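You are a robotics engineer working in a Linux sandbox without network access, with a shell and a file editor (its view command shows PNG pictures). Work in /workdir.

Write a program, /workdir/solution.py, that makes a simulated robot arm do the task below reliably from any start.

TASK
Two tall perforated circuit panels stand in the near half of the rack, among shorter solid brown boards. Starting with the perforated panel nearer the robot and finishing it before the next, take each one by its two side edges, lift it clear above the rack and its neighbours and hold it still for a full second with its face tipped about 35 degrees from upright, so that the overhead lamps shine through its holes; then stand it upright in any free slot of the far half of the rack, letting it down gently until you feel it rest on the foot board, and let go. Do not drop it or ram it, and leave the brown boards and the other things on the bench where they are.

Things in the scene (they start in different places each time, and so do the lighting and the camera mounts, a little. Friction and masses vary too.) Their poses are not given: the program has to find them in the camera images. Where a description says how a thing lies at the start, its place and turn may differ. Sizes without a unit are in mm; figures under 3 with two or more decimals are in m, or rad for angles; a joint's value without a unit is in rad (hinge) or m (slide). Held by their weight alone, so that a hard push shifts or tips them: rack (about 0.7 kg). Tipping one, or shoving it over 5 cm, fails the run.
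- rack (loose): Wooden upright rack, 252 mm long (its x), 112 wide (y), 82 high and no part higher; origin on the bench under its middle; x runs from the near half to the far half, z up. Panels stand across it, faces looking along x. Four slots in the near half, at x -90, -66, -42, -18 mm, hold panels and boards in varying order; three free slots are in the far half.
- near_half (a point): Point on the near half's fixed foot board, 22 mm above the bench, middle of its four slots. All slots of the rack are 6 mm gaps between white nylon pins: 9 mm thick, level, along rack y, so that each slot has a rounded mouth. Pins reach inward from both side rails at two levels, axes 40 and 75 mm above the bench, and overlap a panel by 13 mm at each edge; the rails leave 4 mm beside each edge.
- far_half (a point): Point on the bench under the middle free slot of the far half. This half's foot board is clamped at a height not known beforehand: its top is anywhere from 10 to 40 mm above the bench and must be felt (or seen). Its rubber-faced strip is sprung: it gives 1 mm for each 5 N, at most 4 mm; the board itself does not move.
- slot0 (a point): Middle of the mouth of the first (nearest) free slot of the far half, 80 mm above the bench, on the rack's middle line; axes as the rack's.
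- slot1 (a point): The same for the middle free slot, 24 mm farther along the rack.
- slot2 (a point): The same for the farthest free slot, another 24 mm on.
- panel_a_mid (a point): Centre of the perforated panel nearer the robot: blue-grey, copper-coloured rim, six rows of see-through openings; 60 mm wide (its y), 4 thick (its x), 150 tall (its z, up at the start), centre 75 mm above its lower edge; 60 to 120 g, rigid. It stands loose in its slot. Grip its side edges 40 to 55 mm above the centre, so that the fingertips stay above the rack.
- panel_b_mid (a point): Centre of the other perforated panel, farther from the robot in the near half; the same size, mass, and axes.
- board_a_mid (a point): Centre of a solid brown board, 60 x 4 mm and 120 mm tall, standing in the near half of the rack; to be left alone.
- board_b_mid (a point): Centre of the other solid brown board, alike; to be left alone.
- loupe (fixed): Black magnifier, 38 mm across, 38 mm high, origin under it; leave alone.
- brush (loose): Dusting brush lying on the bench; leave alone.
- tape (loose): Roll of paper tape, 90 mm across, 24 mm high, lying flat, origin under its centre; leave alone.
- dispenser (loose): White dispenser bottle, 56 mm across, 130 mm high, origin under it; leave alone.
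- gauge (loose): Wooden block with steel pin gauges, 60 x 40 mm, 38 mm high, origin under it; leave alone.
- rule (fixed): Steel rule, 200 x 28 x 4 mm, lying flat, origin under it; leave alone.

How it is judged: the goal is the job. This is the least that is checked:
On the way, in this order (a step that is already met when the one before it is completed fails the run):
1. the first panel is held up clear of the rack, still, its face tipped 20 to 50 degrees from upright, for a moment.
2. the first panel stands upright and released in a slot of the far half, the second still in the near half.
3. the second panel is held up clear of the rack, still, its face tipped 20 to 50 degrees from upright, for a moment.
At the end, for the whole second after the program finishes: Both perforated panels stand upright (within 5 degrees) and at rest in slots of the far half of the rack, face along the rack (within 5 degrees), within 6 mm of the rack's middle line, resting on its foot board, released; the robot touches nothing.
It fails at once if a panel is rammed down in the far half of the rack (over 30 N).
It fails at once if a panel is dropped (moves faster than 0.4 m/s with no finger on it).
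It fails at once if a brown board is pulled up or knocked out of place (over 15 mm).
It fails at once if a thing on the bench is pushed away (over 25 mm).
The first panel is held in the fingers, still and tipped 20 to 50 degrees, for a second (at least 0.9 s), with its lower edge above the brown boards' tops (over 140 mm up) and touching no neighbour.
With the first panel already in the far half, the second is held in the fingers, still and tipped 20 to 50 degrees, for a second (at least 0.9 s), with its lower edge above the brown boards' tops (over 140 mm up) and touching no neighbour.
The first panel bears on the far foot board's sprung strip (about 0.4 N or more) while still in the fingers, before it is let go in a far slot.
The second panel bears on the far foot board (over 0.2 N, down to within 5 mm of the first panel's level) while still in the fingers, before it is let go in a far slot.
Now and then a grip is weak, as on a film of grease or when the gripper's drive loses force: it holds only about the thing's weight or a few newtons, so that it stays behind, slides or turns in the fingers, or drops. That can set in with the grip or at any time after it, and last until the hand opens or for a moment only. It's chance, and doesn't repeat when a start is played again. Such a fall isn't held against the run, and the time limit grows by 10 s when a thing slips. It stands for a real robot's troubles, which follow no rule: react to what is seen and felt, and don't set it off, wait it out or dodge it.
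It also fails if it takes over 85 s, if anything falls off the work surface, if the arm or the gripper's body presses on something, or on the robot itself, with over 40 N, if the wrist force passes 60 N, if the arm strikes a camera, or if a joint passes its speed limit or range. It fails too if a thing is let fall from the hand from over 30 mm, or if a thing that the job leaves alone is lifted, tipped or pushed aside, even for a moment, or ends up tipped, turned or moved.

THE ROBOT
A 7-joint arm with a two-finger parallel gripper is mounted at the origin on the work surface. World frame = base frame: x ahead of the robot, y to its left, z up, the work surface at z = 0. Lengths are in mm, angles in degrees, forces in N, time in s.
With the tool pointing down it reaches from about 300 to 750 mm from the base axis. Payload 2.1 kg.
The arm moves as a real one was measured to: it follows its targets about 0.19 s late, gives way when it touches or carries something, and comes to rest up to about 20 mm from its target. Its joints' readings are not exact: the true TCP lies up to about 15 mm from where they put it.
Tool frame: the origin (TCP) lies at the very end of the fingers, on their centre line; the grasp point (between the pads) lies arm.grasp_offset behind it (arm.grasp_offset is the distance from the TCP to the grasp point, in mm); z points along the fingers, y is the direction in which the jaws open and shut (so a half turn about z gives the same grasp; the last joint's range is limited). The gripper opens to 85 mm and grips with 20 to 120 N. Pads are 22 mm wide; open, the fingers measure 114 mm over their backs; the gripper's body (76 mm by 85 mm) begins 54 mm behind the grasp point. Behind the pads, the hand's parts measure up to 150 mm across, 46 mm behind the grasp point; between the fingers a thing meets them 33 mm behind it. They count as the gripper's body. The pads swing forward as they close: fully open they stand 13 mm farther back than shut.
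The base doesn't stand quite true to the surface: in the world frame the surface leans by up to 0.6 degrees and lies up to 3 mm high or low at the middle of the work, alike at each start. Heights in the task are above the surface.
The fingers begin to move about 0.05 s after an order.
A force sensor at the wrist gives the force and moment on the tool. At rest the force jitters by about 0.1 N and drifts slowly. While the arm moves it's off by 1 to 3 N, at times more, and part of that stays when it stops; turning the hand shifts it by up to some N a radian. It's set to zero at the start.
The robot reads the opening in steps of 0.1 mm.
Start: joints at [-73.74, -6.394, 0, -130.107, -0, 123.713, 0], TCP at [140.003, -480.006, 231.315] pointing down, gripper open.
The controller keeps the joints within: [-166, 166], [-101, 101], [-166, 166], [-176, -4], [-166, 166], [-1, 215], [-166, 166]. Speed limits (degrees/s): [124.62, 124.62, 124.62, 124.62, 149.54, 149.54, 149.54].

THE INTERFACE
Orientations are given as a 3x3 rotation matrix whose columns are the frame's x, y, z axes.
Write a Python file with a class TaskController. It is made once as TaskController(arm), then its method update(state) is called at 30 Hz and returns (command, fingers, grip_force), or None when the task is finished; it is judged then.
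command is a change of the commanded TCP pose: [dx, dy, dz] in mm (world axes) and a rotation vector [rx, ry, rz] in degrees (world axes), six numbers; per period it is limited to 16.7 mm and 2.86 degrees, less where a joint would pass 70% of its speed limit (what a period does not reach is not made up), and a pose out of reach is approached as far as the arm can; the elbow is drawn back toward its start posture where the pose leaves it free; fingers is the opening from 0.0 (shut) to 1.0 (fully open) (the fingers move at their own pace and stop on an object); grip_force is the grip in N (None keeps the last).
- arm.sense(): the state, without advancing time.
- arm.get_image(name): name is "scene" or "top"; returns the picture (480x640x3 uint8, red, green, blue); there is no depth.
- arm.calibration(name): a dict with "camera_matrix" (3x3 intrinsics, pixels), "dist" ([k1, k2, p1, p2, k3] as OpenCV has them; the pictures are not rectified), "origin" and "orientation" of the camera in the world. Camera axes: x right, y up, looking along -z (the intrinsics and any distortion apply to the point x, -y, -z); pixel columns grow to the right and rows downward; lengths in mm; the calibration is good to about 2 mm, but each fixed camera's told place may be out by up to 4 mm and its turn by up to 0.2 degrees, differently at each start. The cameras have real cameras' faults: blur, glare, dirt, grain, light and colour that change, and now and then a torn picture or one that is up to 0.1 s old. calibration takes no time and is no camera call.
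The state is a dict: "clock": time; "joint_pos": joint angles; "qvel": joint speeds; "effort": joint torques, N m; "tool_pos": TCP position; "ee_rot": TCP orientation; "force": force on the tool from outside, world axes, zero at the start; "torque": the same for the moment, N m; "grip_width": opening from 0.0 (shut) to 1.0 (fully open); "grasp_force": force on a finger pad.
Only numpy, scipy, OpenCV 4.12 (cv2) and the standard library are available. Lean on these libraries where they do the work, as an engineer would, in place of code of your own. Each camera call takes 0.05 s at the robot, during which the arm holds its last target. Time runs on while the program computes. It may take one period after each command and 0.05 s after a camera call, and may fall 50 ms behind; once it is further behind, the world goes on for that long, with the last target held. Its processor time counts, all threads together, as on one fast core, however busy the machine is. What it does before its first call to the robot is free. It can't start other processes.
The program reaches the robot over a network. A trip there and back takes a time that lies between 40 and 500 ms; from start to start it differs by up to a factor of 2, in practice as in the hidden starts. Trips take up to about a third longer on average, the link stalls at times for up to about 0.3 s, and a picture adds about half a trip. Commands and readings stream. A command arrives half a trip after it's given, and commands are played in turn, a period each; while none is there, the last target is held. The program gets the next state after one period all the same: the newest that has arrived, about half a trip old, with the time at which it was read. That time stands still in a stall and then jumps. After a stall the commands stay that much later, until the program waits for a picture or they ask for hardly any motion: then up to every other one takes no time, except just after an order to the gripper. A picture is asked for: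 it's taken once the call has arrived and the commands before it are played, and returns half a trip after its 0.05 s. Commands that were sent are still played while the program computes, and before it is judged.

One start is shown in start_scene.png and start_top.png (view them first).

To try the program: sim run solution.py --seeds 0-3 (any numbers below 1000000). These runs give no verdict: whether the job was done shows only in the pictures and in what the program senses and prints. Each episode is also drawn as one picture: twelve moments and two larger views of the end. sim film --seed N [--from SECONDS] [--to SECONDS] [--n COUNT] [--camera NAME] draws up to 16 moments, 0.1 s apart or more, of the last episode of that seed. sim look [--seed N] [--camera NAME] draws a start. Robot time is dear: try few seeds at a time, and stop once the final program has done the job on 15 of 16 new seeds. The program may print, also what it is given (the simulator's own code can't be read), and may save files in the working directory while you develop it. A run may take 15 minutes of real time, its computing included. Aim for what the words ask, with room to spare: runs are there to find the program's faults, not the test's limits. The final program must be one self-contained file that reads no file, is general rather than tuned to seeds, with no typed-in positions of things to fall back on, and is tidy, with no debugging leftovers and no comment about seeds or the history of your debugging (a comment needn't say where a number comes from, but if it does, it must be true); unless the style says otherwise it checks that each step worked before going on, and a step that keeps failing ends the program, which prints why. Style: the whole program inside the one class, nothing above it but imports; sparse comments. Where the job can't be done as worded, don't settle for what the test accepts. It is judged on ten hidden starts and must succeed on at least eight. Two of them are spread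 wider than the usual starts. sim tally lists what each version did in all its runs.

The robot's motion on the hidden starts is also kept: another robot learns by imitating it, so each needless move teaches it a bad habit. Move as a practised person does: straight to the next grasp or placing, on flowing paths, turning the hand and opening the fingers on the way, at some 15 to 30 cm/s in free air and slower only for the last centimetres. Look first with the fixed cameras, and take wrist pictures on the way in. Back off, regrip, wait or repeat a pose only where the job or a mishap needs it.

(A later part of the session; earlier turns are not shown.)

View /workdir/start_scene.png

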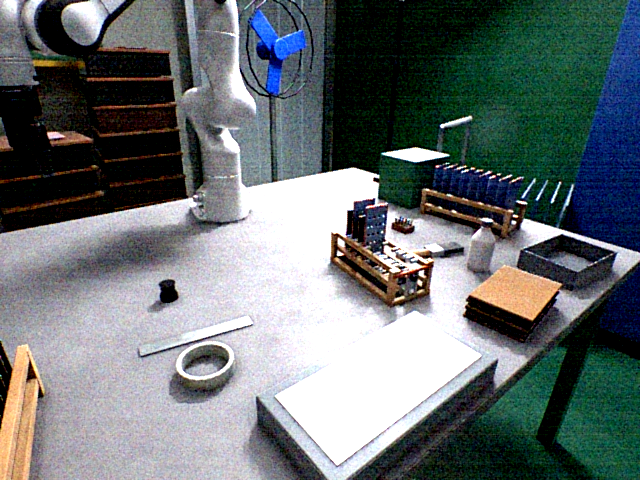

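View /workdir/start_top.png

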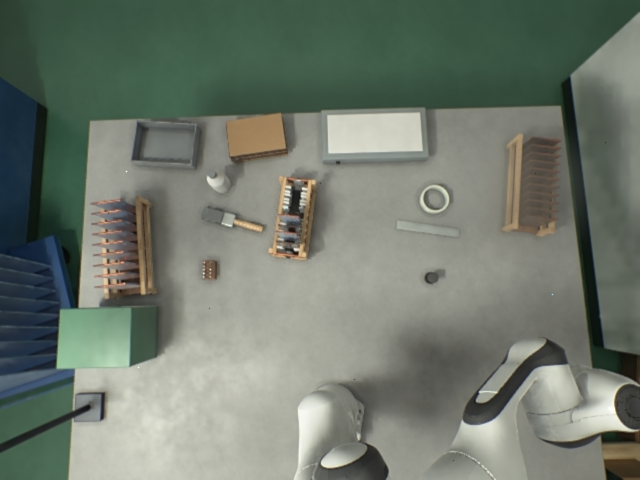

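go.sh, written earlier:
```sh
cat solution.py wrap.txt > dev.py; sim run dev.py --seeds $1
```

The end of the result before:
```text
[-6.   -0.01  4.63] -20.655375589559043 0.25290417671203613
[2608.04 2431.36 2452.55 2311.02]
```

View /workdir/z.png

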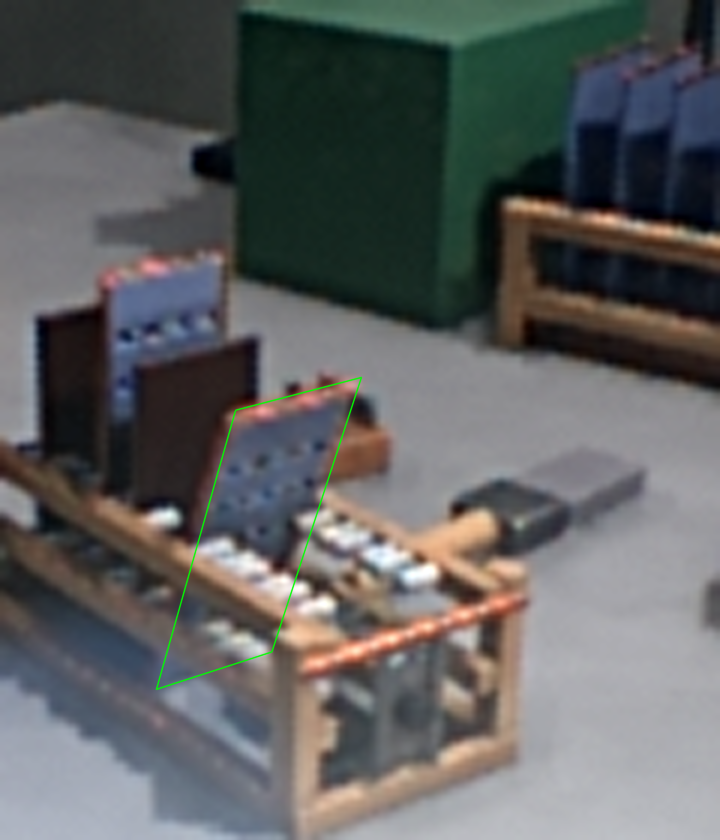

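```bash
cd /workdir; . ./fl.sh; fl 21 "{1:'long'}" 59.95 0.4 | uniq | grep -v "_close'"; sed -i 's|return r\[0\],W/85,20|return r[0],min(W,59.55+(t-s.t0)*.5)/85,20|' fault.txt;  fl 25 "{1:'long',2:'short',3:'late'}" 59.88 1.0 | uniq | grep -v "_close'"
```

```text
seed 21: ran (61.13 s, 1.87 s of it while the program computed)
  peaks (forces smoothed over 0.04 s; joint_speed as a share of its limit): {'wrist_N': 4.51, 'joint_speed': 0.64}
  printed:
    TAG 28799
      FAULT long 9.0
        pad 74.8 58.2
      padforce t=9.18 5 ['_lift', '_move']
        pad 0.0 60.0
    The panel is not in the fingers; looking for it.
      look t=23.0 unsure moved [1.7 1.7 0.7] held [ -1.7 132.3   5.    0.3] tilt 16.2
    The panel shifted in the fingers; making up for it.
    REJECT 26.4 _note_panel False [ 3.2 -0.5  2.2 -0.6  0.1] [0. 0. 0.]
      look t=26.4  moved [5.4 0.4 1.8] held [  0.  132.8   3.3   0.4] tilt 25.1
    The panel shifted in the fingers; making up for it.
      look t=29.8  moved [-0.1  0.2 -0.1] held [  0.5 132.9   3.6   0.3] tilt 23.8
    The panel shifted in the fingers; making up for it.
      look t=33.1  moved [-0.5  0.5 -0.7] held [  1.2 132.4   3.5   0. ] tilt 14.2
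    Stopped: the panel did not come to rest
      rack [520.  129.8  -1.   -0.   -0.1 -12.3] joints*10 [ 1.1 -1.4  2.1 -0.4  0.1 -1.4  0. ]
seed 21 drawn, picture: /workdir/pics/film_33_21.png
1 run
seed 25: ran (29.96 s, 3.3 s of it while the program computed)
  peaks (forces smoothed over 0.04 s; joint_speed as a share of its limit): {'wrist_N': 4.7, 'joint_speed': 0.58}
  printed:
    TAG 92809
      FAULT long 7.8
      padforce t=8.00 16 ['_lift', '_move']
        pad 16.4 59.5
        pad 12.1 59.6
        pad 6.3 59.9
        pad 6.0 59.9
        pad 0.0 59.9
    The panel is not in the fingers; looking for it.
    Stopped: a panel could not be moved in 4 tries
      rack [520.  -27.6  -1.4   0.    0.2  -4.2] joints*10 [ 0.5  2.4  0.  -2.7  0.1  0.3  0. ]
seed 25 drawn, picture: /workdir/pics/film_34_25.png
1 run
```

```bash
cd /workdir && cat solution.py; cat go.sh wrap.txt fl.sh fault.txt ed.py show.py
```

```bash
cd /workdir && sim tally; python3 show.py 28799 | tail -60
```

```text
import itertools
from collections import deque

import cv2
import numpy as np
from scipy.spatial.transform import Rotation


class TaskController:
    """Shows two perforated panels to the lamps and moves them to the rack's far half.

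    Box models are fitted to the pictures, and a Kalman filter turns the fits into the rack's
    pose, the cameras' and joints' errors and the panel's place in the hand. Poses are 4x4
    matrices in mm; a panel's frame is the middle of its lower edge, with the rack's axes.
    """

    DT = 1 / 30
    NEAR_SLOTS = (-90, -66, -42, -18)
    FAR_SLOTS = (34, 58, 82)
    NEAR_FOOT, HIGHEST_FOOT, LOWEST_FOOT, MOUTH = 22, 40, 10, 82
    PANEL_HEIGHT, PANEL_WIDTH, FULL_OPENING = 150, 60, 85
    GRIP_DEPTH = 44  # of the TCP below the panel's top edge
    PAD_Z = -24  # middle of the pads in the TCP's frame, when they hold a panel
    GRIP_FORCE = 70
    SHOW_TILT, SHOW_HEIGHT, HOVER_HEIGHT = 35, 215, 102
    SPEED, TURN_SPEED = 165, 30  # averaged over a move
    TRIES = 4
    NUDGES = ((4.5, -2), (-4.5, 2), (3, 4), (-3, -4))
    BLUR, RELAX = 0.6, 1.3

    # Arm: modified DH rows (a, d, alpha), and its servo's behaviour in SI units.
    LINKS = ((0, 333, 0), (0, 0, -90), (0, 316, 90), (82.5, 0, 90), (-82.5, 384, -90), (0, 0, 90), (88, 0, 90))
    TCP_Z, FLANGE_Z, CAP_Z, CAP_RADIUS = 280.4, 107, -76, 31.5
    JOINT_STIFFNESS, TOOL_STIFFNESS = np.diag([40, 30, 50, 25, 35, 25, 10]), np.diag([400] * 3 + [15] * 3)
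    JOINT_DAMPING, TOOL_DAMPING = np.diag([4, 6, 5, 5, 3, 2, 1]), np.diag([37] * 3 + [2] * 3)
    JOINT_INERTIA, TOOL_INERTIA = np.diag([0.2, 0.8, 0.2, 0.1, 0.1, 0.1, 0.05]), np.diag([4] * 3 + [0.02] * 3)
    FRICTION = np.array([0.75, 0.9, 0.65, 0.68, 0.7, 0.62, 0.3])
    ELBOW_RETURN = 0.66
    TO_SI = np.repeat([1e-3, np.pi / 180], 3)

    # Parts of the filter's state, in mm and degrees; HELD is the panel's offset
    # across the pads, its length beyond their middle, and its pitch and twist about that middle.
    RACK, JOINTS, HELD = slice(0, 6), slice(18, 25), slice(25, 29)
    CAMERA = {"top": slice(6, 12), "scene": slice(12, 18)}
    PRIOR = np.r_[50, 50, 2.5, 0.3, 0.3, 10, ([2.5] * 3 + [0.12] * 3) * 2, [0.3] * 7, 10, 10, 5, 0]

    WOOD, COPPER, FOOT, CLAMP, PIN, BOARD, HAND, PAD, RIM, PANEL = 0, 3, 4, 5, 6, 10, 11, 12, 13, 14
    CORNERS = np.array(list(itertools.product((0, 1), repeat=3)))

    class Failure(Exception):
        pass

    def __init__(self, arm):
        cv2.setNumThreads(1)
        self.arm = arm
        self.cameras = {name: self._camera(arm.calibration(name)) for name in self.CAMERA}
        self.frame_boxes = self._frame_boxes()
        self.panel_boxes = self._panel_boxes()
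        self.down = self._pose(turn=(180, 0, 0))
        self.x = np.zeros(len(self.PRIOR))
        self.cov = np.diag(self.PRIOR ** 2)
        self.standing = {}  # slot x -> height of the lower edge of the panel in it
        self.leans = {}  # pitch of a panel that fell and leans in the rack; its lower edge's x serves as its slot
        self.boards = []
        self.source = {}  # the same for the slot that the held panel came from
        self.far_foot = None
        self.gripped_width = 0.0
        self.unsure = False
        self.backdrop = None

        self.state = arm.sense()
        self.loads = deque(maxlen=10)
        self.squeezes = deque(maxlen=10)
        self.target = self._hand()
        self.sent = self.target.copy()
        self.trail = deque([self.target] * 14, maxlen=14)
        self.trim = np.zeros(6)
        self.rub = np.zeros(7)
        self.velocity = np.zeros(6)
        self.fingers = 1.0
        self.job = self._job()

    def update(self, state):
        self.state = state
        self.loads.append((state["force"], state["torque"]))
        self.squeezes.append(state["grasp_force"])
        self.unsure |= self._grip_is_weak() or abs(self._opening() - self.gripped_width) > 0.25
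        try:
            command = next(self.job, None)
        except self.Failure as failure:
            print(f"Stopped: {failure}")
            return None
        return None if command is None else (command, self.fingers, self.GRIP_FORCE)

    # ---- The job ----

    def _job(self):
        self._survey()
        goals = self.FAR_SLOTS[2], self.FAR_SLOTS[0]
        for source, goal in zip(sorted(self.standing), goals):
            yield from self._transfer(source, goal)
        yield from self._move(self._above(goals[-1]))
        yield from self._settle()
        self._check_standing()
        print("Both panels were shown and stand in the far half.")

    def _transfer(self, slot, goal):
        for _ in range(self.TRIES):
            if not (yield from self._reach(slot)):
                print("The fingers met something on the way down.")
                continue
            yield from self._lift(slot, goal)
            shown = yield from self._show(goal)
            if self._holding() and (yield from self._place(goal)):
                if shown:
                    return
                print("The panel turned in the fingers while it was shown; gripping it afresh.")
                slot = goal
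            else:
                print("The panel is not in the fingers; looking for it.")
                slot = yield from self._find_slipped()
        raise self.Failure(f"a panel could not be moved in {self.TRIES} tries")

    def _reach(self, slot):
        """Brings the open fingers down beside the panel's edges; false if they hit something."""
        yield from self._move(*self._route_to(slot))
        yield from self._settle()
        self._check_standing(self._look_at_hand(), remeasure=slot if slot in self.FAR_SLOTS else None)
        blocked = self._force_guard(5)
        self._restart()
        yield from self._move(self._grip_pose(slot, self.GRIP_DEPTH + 8), self._grip_pose(slot), speed=80, stop=blocked)
        yield from self._settle(tolerance=2.5, stop=blocked)
        if blocked():
            self._restart()
            return False
        return True

    def _lift(self, slot, goal):
        """Grips the panel and carries it to where it is shown, unless it is lost on the way."""
        for retries in reversed(range(self.TRIES)):
            self.source = {slot: self.standing.pop(slot)}
            if not (yield from self._close()):
                return
            self._note_grip()
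            gripped, panel = self.target, self._panel()

            def failing():
                in_slot = self._in_rack(self.target @ self._held())[2, 3] < self.MOUTH - 12
                return not self._holding() or (retries and in_slot and self._grip_is_weak())

            route = [panel @ self._pose((0, 0, 110))] if slot in self.leans else []
            last = (route or [panel])[-1]
            route += [self._raised(last, self.SHOW_HEIGHT - self._in_rack(last)[2, 3]), self._show_pose(goal)]
            if (yield from self._move(*route, tip=self._held(), overlap=0.35, stop=failing)) or not self._holding():
                return
            print("The grip went weak; setting the panel back to grip it again.")
            yield from self._move(gripped, speed=70, correct=False)
            yield from self._settle(correct=False)
            yield from self._open()
            self.standing.update(self.source)
            yield from self._move(self._grip_pose(slot), speed=30)
            yield from self._settle(tolerance=2.5)

    def _show(self, goal):
        """Holds the panel still and tipped; false if it did not stay so."""
        def lost():
            return not self._holding()

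        for _ in range(3):
            yield from self._settle(stop=lost)
            yield from self._pause(1.2, stop=lost)
            if lost():
                return False
            self._look_at_panel()
            clear = self._in_rack(self._panel())[2, 3] > self.SHOW_HEIGHT - 25
            if clear and abs(self._tilt(self._panel()) - self.SHOW_TILT) < 8:
                return True
            if abs(self.x[self.HELD][2]) > 20:
                return False
            print("The panel shifted in the fingers; making up for it.")
            yield from self._move(self._show_pose(goal), tip=self._held(), stop=lost)
        return False

    def _place(self, slot):
        """Stands the panel in a far slot; false if it left the fingers before that."""
        nudges, aim, caught_at = list(self.NUDGES), np.array([slot, 0.0]), 0
        for _ in range(2 * self.TRIES):
            blocked = self._force_guard(6)
            hover = self._rack() @ self._pose((*aim, self.HOVER_HEIGHT))
            yield from self._move(hover, tip=self._held(), stop=lambda: blocked() or not self._holding())
            if blocked():
                self._restart()
            yield from self._settle()
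            if not self._holding():
                return False
            believed = self._in_rack(self._panel())
            self._look_at_panel(with_rack=True)
            seen = self._in_rack(self._panel())
            shift = np.linalg.norm((seen - believed)[:2, 3])
            if seen[2, 3] < self.MOUTH + 8 or shift > 12:
                caught_at = 0
                continue
            if caught_at > self.MOUTH - 14 and shift < 3:
                if not nudges:
                    break
                aim = np.add((slot, 0), nudges.pop(0))
            self._restart()
            yield from self._move(self._rack() @ self._pose((*aim, self.MOUTH + 12)), tip=self._held(), speed=20)
            yield from self._lower()
            self._loosen(self.RACK, (1, 1, 0, 0, 0, 0.4))
            if not self._holding():
                return False
            level = self._in_rack(self._panel())[2, 3]
            # A skewed panel can wedge in the lower pins, just above the highest foot board.
            expected = self.HIGHEST_FOOT + 1.5 if self.far_foot is None else self.far_foot + 4
            if level < expected or (level < self.HIGHEST_FOOT + 4 and abs(level - caught_at) < 1):
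                self.standing[slot] = self.far_foot = level
                yield from self._open()
                return True
            print(f"The panel caught {level:.0f} mm above the bench; lifting it to try again.")
            caught_at, self.unsure = level, True
            self._restart()
            if level < self.MOUTH - 6:
                yield from self._move(self._raised(self.target, self.MOUTH + 5 - level), speed=70, correct=False)
        raise self.Failure("the panel would not go down into its slot")

    def _lower(self):
        """Lets the panel down, giving way to the pins, until something bears it."""
        axes, zero = self._rack()[:3, :3], np.mean(self.loads, axis=0)
        foot = self.HIGHEST_FOOT if self.far_foot is None else self.far_foot
        speed, borne = 0.0, deque(maxlen=7)
        for _ in range(360):
            push, moment = (self._load() - zero) @ axes
            level = self._in_rack(self._panel())[2, 3]
            firm = 5 if abs(level - self.HIGHEST_FOOT - 1) < 4 else 2.8
            if push[2] > firm - 0.8 * bool(borne):
                borne.append((self.state["clock"], level))
            else:
                borne.clear()
            if not self._holding() or (borne and borne[-1][0] - borne[0][0] > 0.15 and borne[0][1] - level < 0.6):
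                return
            if level < self.LOWEST_FOOT - 18:
                raise self.Failure("no foot board was felt under the panel")
            wanted = 45 if foot + 18 < level < self.MOUTH - 4 else 19
            if level > self.MOUTH and np.linalg.norm(self._between(self._panel(), self.target @ self._held())[:2]) > 2:
                wanted = 6
            speed = 0.0 if borne else speed + np.clip(wanted - speed, -4, 4)
            give = 4 * (push[:2] - np.clip(push[:2], -1, 1))
            turn = 40 * (moment[2] - np.clip(moment[2], -0.04, 0.04))
            step = np.r_[axes @ np.r_[give, -speed], axes[:, 2] * turn] * self.DT
            yield self._track(self._shifted(self.target, step), correct=level > self.MOUTH)
        raise self.Failure("the panel did not come to rest")

    def _close(self):
        self.fingers = 0.0
        widths = {}
        for _ in range(45):
            yield self._track(self.target, correct=False)
            widths[self.state["clock"]] = self._opening()
            last = list(widths.values())[-4:]
            if last[0] < self.FULL_OPENING - 5 and np.ptp(last) < 0.3:
                break
        return self._holding()

    def _open(self):
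        self.fingers = 1.0
        for _ in range(60):
            if self._opening() > self.FULL_OPENING - 8:
                return
            yield self._track(self.target, correct=False)
        raise self.Failure("the fingers did not open")

    def _find_slipped(self):
        """Looks in the rack for a panel that has left the fingers and returns its slot."""
        yield from self._open()
        yield from self._move(self._raised(self.target, max(0, 240 - self._in_rack(self.target)[2, 3])))
        yield from self._settle()
        picture = self._picture("scene")
        self._follow_rack(picture)
        places = [(slot, self.NEAR_FOOT) for slot in self.NEAR_SLOTS] + list(itertools.product(self.FAR_SLOTS, (15, 25, 35)))
        places = [(slot, foot) for slot, foot in places if slot not in {*self.standing, *self.boards}]
        fallen = self._search_fallen(picture)
        x, _, foot = self._in_rack(fallen)[:3, 3]
        if self._in_rack(fallen @ self._pose((0, 0, self.PANEL_HEIGHT - self.GRIP_DEPTH)))[2, 3] > self.MOUTH + 5:
            self.leans[x] = -self._tilt(fallen)
            places.append((x, foot))
        place = self._find_panel(picture, places, self.standing)
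        if place is None:
            raise self.Failure("the panel fell and does not stand in the rack")
        self.standing[place[0]] = place[1]
        return place[0]

    def _route_to(self, slot):
        """Waypoints for the open hand to just above a standing panel."""
        above = self._above(slot)
        here, there = self._in_rack(self.target)[:3, 3], self._in_rack(above)[:3, 3]
        clear = max(self.NEAR_FOOT, *self.standing.values()) + self.PANEL_HEIGHT + 25
        if np.linalg.norm((here - there)[:2]) < 15:
            return [above]
        route = [self._raised(self.target, clear - here[2])] if here[2] < clear - 10 else []
        return route + [self._raised(above, max(clear, here[2]) - there[2]), above]

    def _stand(self, slot, foot):
        return self._pose((slot, 0, foot), (0, self.leans.get(slot, 0), 0))

    def _grip_pose(self, slot, back=0):
        height = self.PANEL_HEIGHT - self.GRIP_DEPTH + back
        return self._rack() @ self._stand(slot, self.standing[slot]) @ self._pose((0, 0, height)) @ self.down

    def _above(self, slot):
        return self._grip_pose(slot, self.GRIP_DEPTH + 20)

    def _show_pose(self, slot):
        return self._rack() @ self._pose((slot, 0, self.SHOW_HEIGHT), (0, -self.SHOW_TILT, 0))

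    def _opening(self):
< truncated lines 317-782 >
...       for row in range(6):
            count, pitch, width = (4, 13.7, 7) if row % 2 else (5, 11, 5)
            holes = (np.arange(count) - (count - 1) / 2) * pitch
            shade, low, high = self.PANEL + row // 2, 22 + 20 * row, 27 + 20 * row
            webs = zip([-26.5, *holes + width / 2], [*holes - width / 2, 26.5])
            boxes += [(shade, -2, -26.5, below, 2, 26.5, low)] + [(shade, -2, a, low, 2, b, high) for a, b in webs]
            below = high
        return np.array(boxes + [(shade, -2, -26.5, below, 2, 26.5, 146.5)], float)

    def _rack_parts(self, standing=None, boards=None):
        boards = [(self.BOARD, slot - 2, -30, self.NEAR_FOOT, slot + 2, 30, self.NEAR_FOOT + 120)
                  for slot in (self.boards if boards is None else boards)]
        return [(np.array(self.frame_boxes + boards, float), np.eye(4))] + self._standing_parts(standing)

    def _standing_parts(self, standing=None):
        """Each panel gets materials of its own, as each is lit differently."""
        return [(self.panel_boxes + np.eye(7)[0] * 4 * (n + 1), self._stand(slot, foot))
                for n, (slot, foot) in enumerate((self.standing if standing is None else standing).items())]

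    def _hand_parts(self):
        """The gripper at its present opening, in the TCP's frame."""
        def part(pose, *boxes):
            return np.array([(self.HAND, *box) for box in boxes], float), pose

        parts = [part(self._pose(turn=(0, 0, a)), (-36, -9.6, -150, 36, 9.6, -124)) for a in range(0, 180, 30)]
        parts.append(part(np.eye(4), (-10, -37, -124, 10, 37, -95), (-14, -22, -124, 14, 22, -75)))
        # The linkage's joints are complex numbers, y + iz.
        crank = 37 + 44j
        reach = crank.real - (self.FULL_OPENING - self._opening()) / 2
        swing = complex(reach, np.sqrt(abs(crank) ** 2 - reach ** 2)) / crank
        shift = crank * (swing - 1)
        knuckle, heel, finger = 30 - 107j + (30 - 5j) * swing, 67 - 60j + shift, 50 - 58j + shift
        links = ((30 - 107j, knuckle, 6.5, 3), (knuckle, heel, 13.5, 6), (13 - 103j, finger, 12, 6), (heel - 4j, finger, 12.5, 3.5))
        for side in (np.eye(4), self._pose(turn=(0, 0, 180))):
            tip = side @ self._pose((0, shift.real, shift.imag))
            parts += [part(tip, (-8, 46, -59, 8, 55, -22)), (np.array([(self.PAD, -10, 43, -51, 10, 48, -14.0)]), tip)]
            for a, b, width, depth in links:
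                along = self._pose((0, a.real, a.imag), (np.angle(b - a, deg=True), 0, 0))
                parts.append(part(side @ along, (-width, 0, -depth, width, abs(b - a), depth)))
        return parts

    @staticmethod
    def _placed(parts, pose):
        return [(boxes, pose @ at) for boxes, at in parts]

    # ---- Fitting models to pictures ----

    def _camera(self, calibration):
        matrix, dist = np.array(calibration["camera_matrix"], float), np.array(calibration["dist"], float)
        pixels = np.float32(np.mgrid[:480, :640][::-1].reshape(2, -1).T)
        flat = cv2.undistortPoints(pixels[:, None], matrix, dist).reshape(480, 640, 2)
        pose = self._pose(calibration["origin"])
        pose[:3, :3] = np.array(calibration["orientation"]) * (1, -1, -1)
        return {"matrix": matrix, "dist": dist, "pose": pose, "rays": np.dstack([flat, np.ones((480, 640), np.float32)])}

    def _project(self, name, points):
        camera = self.cameras[name]
        pixels, _ = cv2.projectPoints(points.reshape(-1, 3), np.zeros(3), np.zeros(3), camera["matrix"], camera["dist"])
        return pixels.reshape(*points.shape[:-1], 2)

    @staticmethod
    def _sample(image, pixels):
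        return cv2.remap(image, np.float32(pixels), None, cv2.INTER_LINEAR)

    def _box_pixels(self, name, boxes, pose):
        corners = boxes[:, None, 1:4] + self.CORNERS * (boxes[:, None, 4:7] - boxes[:, None, 1:4])
        return self._project(name, self._apply(pose, corners))

    def _window(self, name, parts, pose, margin):
        view = self._view(name)
        pixels = np.vstack([self._box_pixels(name, boxes, view @ pose @ at).reshape(-1, 2) for boxes, at in parts])
        low = np.clip(pixels.min(axis=0) - margin, 0, (600, 440)).astype(int)
        high = np.clip(pixels.max(axis=0) + margin + 1, low + 40, (640, 480)).astype(int)
        return np.s_[low[1]:high[1], low[0]:high[0]]

    def _render(self, name, parts, window, scale):
        """Ray-casts parts posed in the camera's frame to a label per box face and a depth."""
        rays = cv2.resize(self.cameras[name]["rays"][window], None, fx=scale, fy=scale)
        size = rays.shape[1::-1]
        depth = np.full(rays.shape[:2], np.inf, np.float32)
        labels = np.zeros(rays.shape[:2], np.int32)
        for boxes, pose in parts:
            pixels = (self._box_pixels(name, boxes, pose) - (window[1].start, window[0].start) + 0.5) * scale
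            lows = np.clip(pixels.min(axis=1) - 1, 0, size).astype(int)
            highs = np.clip(pixels.max(axis=1) + 2, 0, size).astype(int)
            walls = np.float32(boxes[:, 1:].reshape(-1, 2, 3) + pose[:3, 3] @ pose[:3, :3])[..., None, None]
            turn = np.float32(pose[:3, :3].T)
            for material, wall, low, high in zip(boxes[:, 0].astype(int), walls, lows, highs):
                area = np.s_[low[1]:high[1], low[0]:high[0]]
                crossings = wall / (np.tensordot(turn, rays[area], (1, 2)) + 1e-9)
                entries = np.minimum(*crossings)
                entry = entries.max(axis=0)
                hit = entry < np.minimum(np.maximum(*crossings).min(axis=0), depth[area])
                depth[area][hit] = entry[hit]
                labels[area][hit] = 1 + 3 * material + entries[:, hit].argmax(axis=0)
        return labels, depth

    @staticmethod
    def _coverage(labels, blur):
        """Each label's share of each pixel, from a rendering at twice the size; background first."""
        used = np.bincount(labels.ravel()) > 0
        used[0] = True
        rows, columns = np.indices(labels.shape) // 2
        height, width, count = labels.shape[0] // 2, labels.shape[1] // 2, used.sum()
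        cells = (rows * width + columns) * count + np.cumsum(used)[labels] - 1
        shares = np.bincount(cells.ravel(), minlength=height * width * count).reshape(height, width, count)
        return np.atleast_3d(cv2.GaussianBlur(np.float32(shares) / 4, (0, 0), blur))

    @staticmethod
    def _background(picture, window, uncovered, backdrop):
        """What lies behind a model: the backdrop, if any, corrected by the pixels around the model."""
        base, blur = (0, 2) if backdrop is None else (backdrop[window], 5)
        known = np.dstack([picture[window] - base, np.ones_like(uncovered)]) * (uncovered[..., None] > 0.97)
        smooth = cv2.GaussianBlur(known, (0, 0), blur) + 0.01 * cv2.blur(known, (41, 41))
        return base + smooth[..., :3] / (np.abs(smooth[..., 3:]) + 1e-6)

    @staticmethod
    def _paint(image, shares, background):
        """The model's picture, each face taking the colour that suits the image best."""
        behind = shares[..., :1] * background
        faces = shares[..., 1:].reshape(-1, shares.shape[2] - 1)
        normal = faces.T @ faces + 0.05 * np.eye(faces.shape[1], dtype=np.float32)
        colours = np.linalg.solve(normal, faces.T @ (image - behind).reshape(-1, 3) + 0.05 * image.mean())
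        return (faces @ colours).reshape(image.shape) + behind

    def _misfits(self, name, picture, models, pose, others=(), backdrop=None):
        """How badly each of the alternative models explains the picture."""
        window = self._window(name, sum(models, []), pose, 8)
        scenes = [self._placed(self._placed(parts, pose) + list(others), self._view(name)) for parts in models]
        shares = [self._coverage(self._render(name, scene, window, 2)[0], self.BLUR) for scene in scenes]
        background = self._background(picture, window, np.min([share[..., 0] for share in shares], axis=0), backdrop)
        image = picture[window]
        return np.array([self._differs(image, self._paint(image, share, background)).sum() for share in shares])

    def _align(self, name, picture, parts, pose, freedom, others=(), backdrop=None, blur=1.2):
        """Gauss-Newton fit of the parts' pose; freedom is its prior spread in their own frame."""
        window = self._window(name, parts, pose, 8)
        image, view, camera = picture[window], self._view(name), self.cameras[name]
        prior = np.diag(np.square(freedom, dtype=float) ** -1)
        moved = np.zeros(6)
        for _ in range(12):
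            placed = view @ pose
            scene = self._placed(parts, placed) + self._placed(others, view)
            labels, depth = self._render(name, scene, window, 2)
            shares = self._coverage(labels, blur)
            painted = self._paint(image, shares, self._background(picture, window, shares[..., 0], backdrop))
            if others:
                depth[~np.isin((labels - 1) // 3, np.concatenate([boxes[:, 0] for boxes, _ in parts]))] = np.inf
            depth = cv2.erode(depth, np.ones((7, 7), np.uint8))[::2, ::2]
            used = depth < 1e5
            rays, depth = camera["rays"][window][used], depth[used][:, None, None]
            down, right = (slope[used] for slope in np.gradient(painted, axis=(0, 1)))
            inward = -right * rays[:, :1] - down * rays[:, 1:2]
            shift = -camera["matrix"][0, 0] / depth * np.dstack([right, down, inward]) @ placed[:3, :3]
            levers = (rays[:, None] * depth - placed[:3, 3]) @ placed[:3, :3]
            slopes = np.dstack([shift, np.radians(np.cross(levers, shift))]).reshape(-1, 6)
            residual = (image - painted)[used]
            squares = np.square(residual).sum(axis=1)
            weighted = slopes.T * np.repeat(1 / (squares + 2 * np.median(squares) + 30), 3)
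            step = np.linalg.solve(weighted @ slopes + prior, weighted @ residual.ravel() - prior @ moved)
            step *= self.RELAX
            moved += step
            pose = pose @ self._pose(step[:3], step[3:])
            if blur == self.BLUR and np.sqrt(np.mean((slopes @ step) ** 2) / np.mean(down ** 2 + right ** 2)) < 0.025:
                break
            blur = max(0.75 * blur, self.BLUR)
        return pose
cat solution.py wrap.txt > dev.py; sim run dev.py --seeds $1

_Base=TaskController
class TaskController(_Base):
    def __init__(s,arm):
        s.L=[];s.shots=[];s.ev=[];super().__init__(arm)
        s.cal={n:arm.calibration(n) for n in('scene','top')};s.tag='%d'%(abs(s.cal['top']['origin'][0]*1e4)%100000);print('TAG',s.tag)
        np.set_printoptions(precision=1,suppress=True,linewidth=200)
    def _picture(s,n):
        import sys
        p=super()._picture(n);s.shots.append(dict(n=n,im=p.astype(np.uint8),st=s.state,x=s.x.copy(),cov=s.cov.copy(),standing=dict(s.standing),boards=set(s.boards),who=sys._getframe(1).f_code.co_name));return p
    def _observe(s,predict,seen,noise,gate=np.inf):
        import sys
        e=np.ravel(seen)-np.ravel(predict(s.x));a=s._in_rack(s._panel())[:3,3];ok=super()._observe(predict,seen,noise,gate)
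        f=sys._getframe(1);f=f.f_back if f.f_code.co_name=='_observe_pose' else f
        s.ev.append((round(s.state['clock'],1),f.f_code.co_name,ok,e,s._in_rack(s._panel())[:3,3]-a))
        if not ok:print('REJECT',*s.ev[-1])
        return ok
    def _lower(s):
        r=yield from super()._lower();p=s._in_rack(s._panel());print('  down t=%.1f'%s.state['clock'],p[:3,3],'tilt %.1f'%s._tilt(s._panel()),s._load()[0].round(1),'held',s.x[s.HELD]);return r
    def _look_at_panel(s,*a,**k):
        b=s._in_rack(s._panel())[:3,3];u=s.unsure;super()._look_at_panel(*a,**k);print('  look t=%.1f'%s.state['clock'],'unsure' if u else '','moved',s._in_rack(s._panel())[:3,3]-b,'held',s.x[s.HELD],'tilt %.1f'%s._tilt(s._panel()))
    def update(s,st):
        if s.fingers==0 and s.L and (s.L[-1]['grasp_force']>35)!=(st['grasp_force']>35):print('  padforce t=%.2f'%st['clock'],round(st['grasp_force']),s.L[-1]['names'][2:])
        try:r=super().update(st)
        except Exception:
            import traceback;traceback.print_exc();r=None
        g=s.job;names=[]
        while g is not None and g.gi_frame is not None:names.append(g.gi_code.co_name);g=g.gi_yieldfrom
        s.L.append(dict(st,x=s.x.copy(),target=s.target,trim=s.trim.copy(),cmd=None if r is None else r[0],f=s.fingers,names=names))
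        if r is None:
            import pickle;print('  rack',s.x[:6],'joints*10',s.x[s.JOINTS]*10)
            pickle.dump(dict(cal=s.cal,L=s.L,shots=s.shots,ev=s.ev),open('/workdir/data/r_%s.pkl'%s.tag,'wb'))
        return r
fl () 
{ 
    ( cat solution.py wrap.txt fault.txt;
    echo "MODES=$2;W=$3;DUR=$4" ) > devf.py;
    sim run devf.py --seeds $1
}

_Dev=TaskController
class TaskController(_Dev):
    done=0;t0=None;grips=0
    def _note_grip(s):super()._note_grip();s.grips+=1;s.t0=None;s.done=0
    def update(s,st):
        mode=MODES.get(s.grips);t=st['clock']
        if mode=='stay' and s.t0 is not None and not s.done:st=dict(st,grasp_force=75,grip_width=s.gripped_width/85)
        r=super().update(st);mode=MODES.get(s.grips)
        if r is None or mode is None or s.done:return r
        if s.fingers==1:s.done=1;return r
        z=s._in_rack(s._panel())[2,3];tilt=s._tilt(s._panel())
        if s.t0 is None and {'long':tilt>5,'short':tilt>30,'stay':True,'late':'_place' in s.L[-1]['names']}[mode]:s.t0=t;print('  FAULT',mode,round(t,1))
        if s.t0 is None:return r
        if mode=='stay':
            if s._in_rack(s.target)[2,3]>200:s.done=1
            return r[0],64/85,r[2]
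        if mode in('short','late') and t-s.t0>DUR:s.done=1
        if int(t*30)%15==0:print('    pad',round(st['grasp_force'],1),round(st['grip_width']*85,1))
        return r[0],min(W,59.55+(t-s.t0)*.5)/85,20
import re
s=open('solution.py').read()
def rep(a,b):
    global s
    assert a in s,a
    s=s.replace(a,b)
def repdef(name,new):
    global s
    m=re.search(r"(    @staticmethod\n)?    def %s\(.*?(?=\n    (def |@static|# ----)|\Z)"%name,s,re.S);assert m,name
    s=s[:m.start()]+(new.strip('\n')+'\n' if new else '')+s[m.end()+(0 if new else 1):]
def save():open('solution.py','w').write(s)
import sys;from t8 import *;from plot import plot
d=pickle.load(open('data/r_%s.pkl'%sys.argv[1],'rb'));L=d['L'];c=TC(Arm(d['cal'],None,L[0]));P=[]
for e in d['ev']:print(*e)
for l in L:
    c.state=l;c.x=l['x'];h=c._in_rack(c._hand());p=c._in_rack(c._panel());R=c._rack()[:3,:3]
    P.append(np.r_[h[:3,3],p[:3,3],c._between(c._in_rack(l['target']),h),l['force']@R,l['torque']@R,l['grip_width']*85,l['grasp_force']])
P=np.array(P);t=np.array([l['clock'] for l in L]);m=(t>=float(sys.argv[2]))&(t<=float(sys.argv[3])) if len(sys.argv)>2 else t>-1
P=P[m];t=t[m]
plot([('hand x,y,z, panel z',np.clip(P[:,[0,1,2,5]],-120,400)),('err',np.clip(P[:,6:9],-8,8)),('rot',np.clip(P[:,9:12],-2,2)),('F',P[:,12:15]),('T',P[:,15:18]),('w,gf',P[:,18:20])],t)
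```

```text
version 1, probe0.py: 12 runs, on seeds 0-11; peak wrist force 0 N, highest fall 0 mm, largest shift of a thing to be left alone 0 mm
version 2, probe1.py: 2 runs, on seeds 3,8; peak wrist force 1 N, highest fall 0 mm, largest shift of a thing to be left alone 0 mm
version 3, dev.py: 5 runs, on seeds 0,3,7-8,11; peak wrist force 5 N, highest fall 6 mm, largest shift of a thing to be left alone 0 mm
version 4, dev.py: 4 runs, on seeds 0-2,8; peak wrist force 9 N, highest fall 2 mm, largest shift of a thing to be left alone 15 mm
version 5, dev.py: 6 runs, on seeds 20-25; peak wrist force 5 N, highest fall 0 mm, largest shift of a thing to be left alone 0 mm
version 6, devf.py: 1 runs, on seeds 22; peak wrist force 5 N, highest fall 0 mm, largest shift of a thing to be left alone 0 mm
version 7, devf.py: 1 runs, on seeds 21; peak wrist force 4 N, highest fall 104 mm, largest shift of a thing to be left alone 5 mm
version 8, devf.py: 1 runs, on seeds 21; peak wrist force 4 N, highest fall 172 mm, largest shift of a thing to be left alone 0 mm
version 9, devf.py: 1 runs, on seeds 21; peak wrist force 4 N, highest fall 139 mm, largest shift of a thing to be left alone 1 mm
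version 10, devf.py: 1 runs, on seeds 25; peak wrist force 5 N, highest fall 116 mm, largest shift of a thing to be left alone 0 mm
The program as it stands hasn't run.
0.4 _see_rack True [-0.75 -1.09 -1.19 -1.08] [-7.99 -1.51  0.03]
0.4 _see_rack True [-1.95 -0.09 -3.35 -0.1 ] [9.01 0.23 0.24]
5.7 _see_cap True [-1.5  0.7] [-1.36  2.08  0.16]
5.9 _see_rack True [ 0.26  0.07 -0.2   0.05] [ 0.15 -0.19  0.14]
5.9 _see_fingers True [-0.81 -0.19] [-1.09 -1.2   0.31]
7.6 _note_grip True [0.   0.97 0.08] [-0.04 -0.01  0.97]
10.9 _see_rack True [ 0.22  0.09 -0.06  0.08] [ 0.1   0.01 -0.01]
14.4 _see_rack True [ 0.09  0.07 -0.17 -0.01] [-0.02  0.02  0.02]
14.4 _see_fingers True [ 0.38 -0.42] [-0.13  0.89  0.49]
16.8 _note_grip True [-1.09 -1.66  0.4 ] [-2.01  0.05 -0.76]
23.0 _note_panel True [-5.85  1.33 -1.6   0.93  0.38] [-10.7   -1.41  -3.78]
26.4 _note_panel False [ 3.22 -0.5   2.24 -0.6   0.08] [0. 0. 0.]
26.4 _note_panel True [ 3.22 -0.5   2.24 -0.6   0.08] [5.43 0.34 1.9 ]
29.8 _note_panel True [ 0.06  0.17  0.81 -0.14 -0.2 ] [-0.02  0.09 -0.17]
33.1 _see_rack True [-0.01  0.03 -0.25 -0.02] [ 0.04  0.24 -0.04]
33.1 _note_panel True [ 0.6  -0.26  1.03 -0.45 -0.86] [0.29 0.84 0.39]
```

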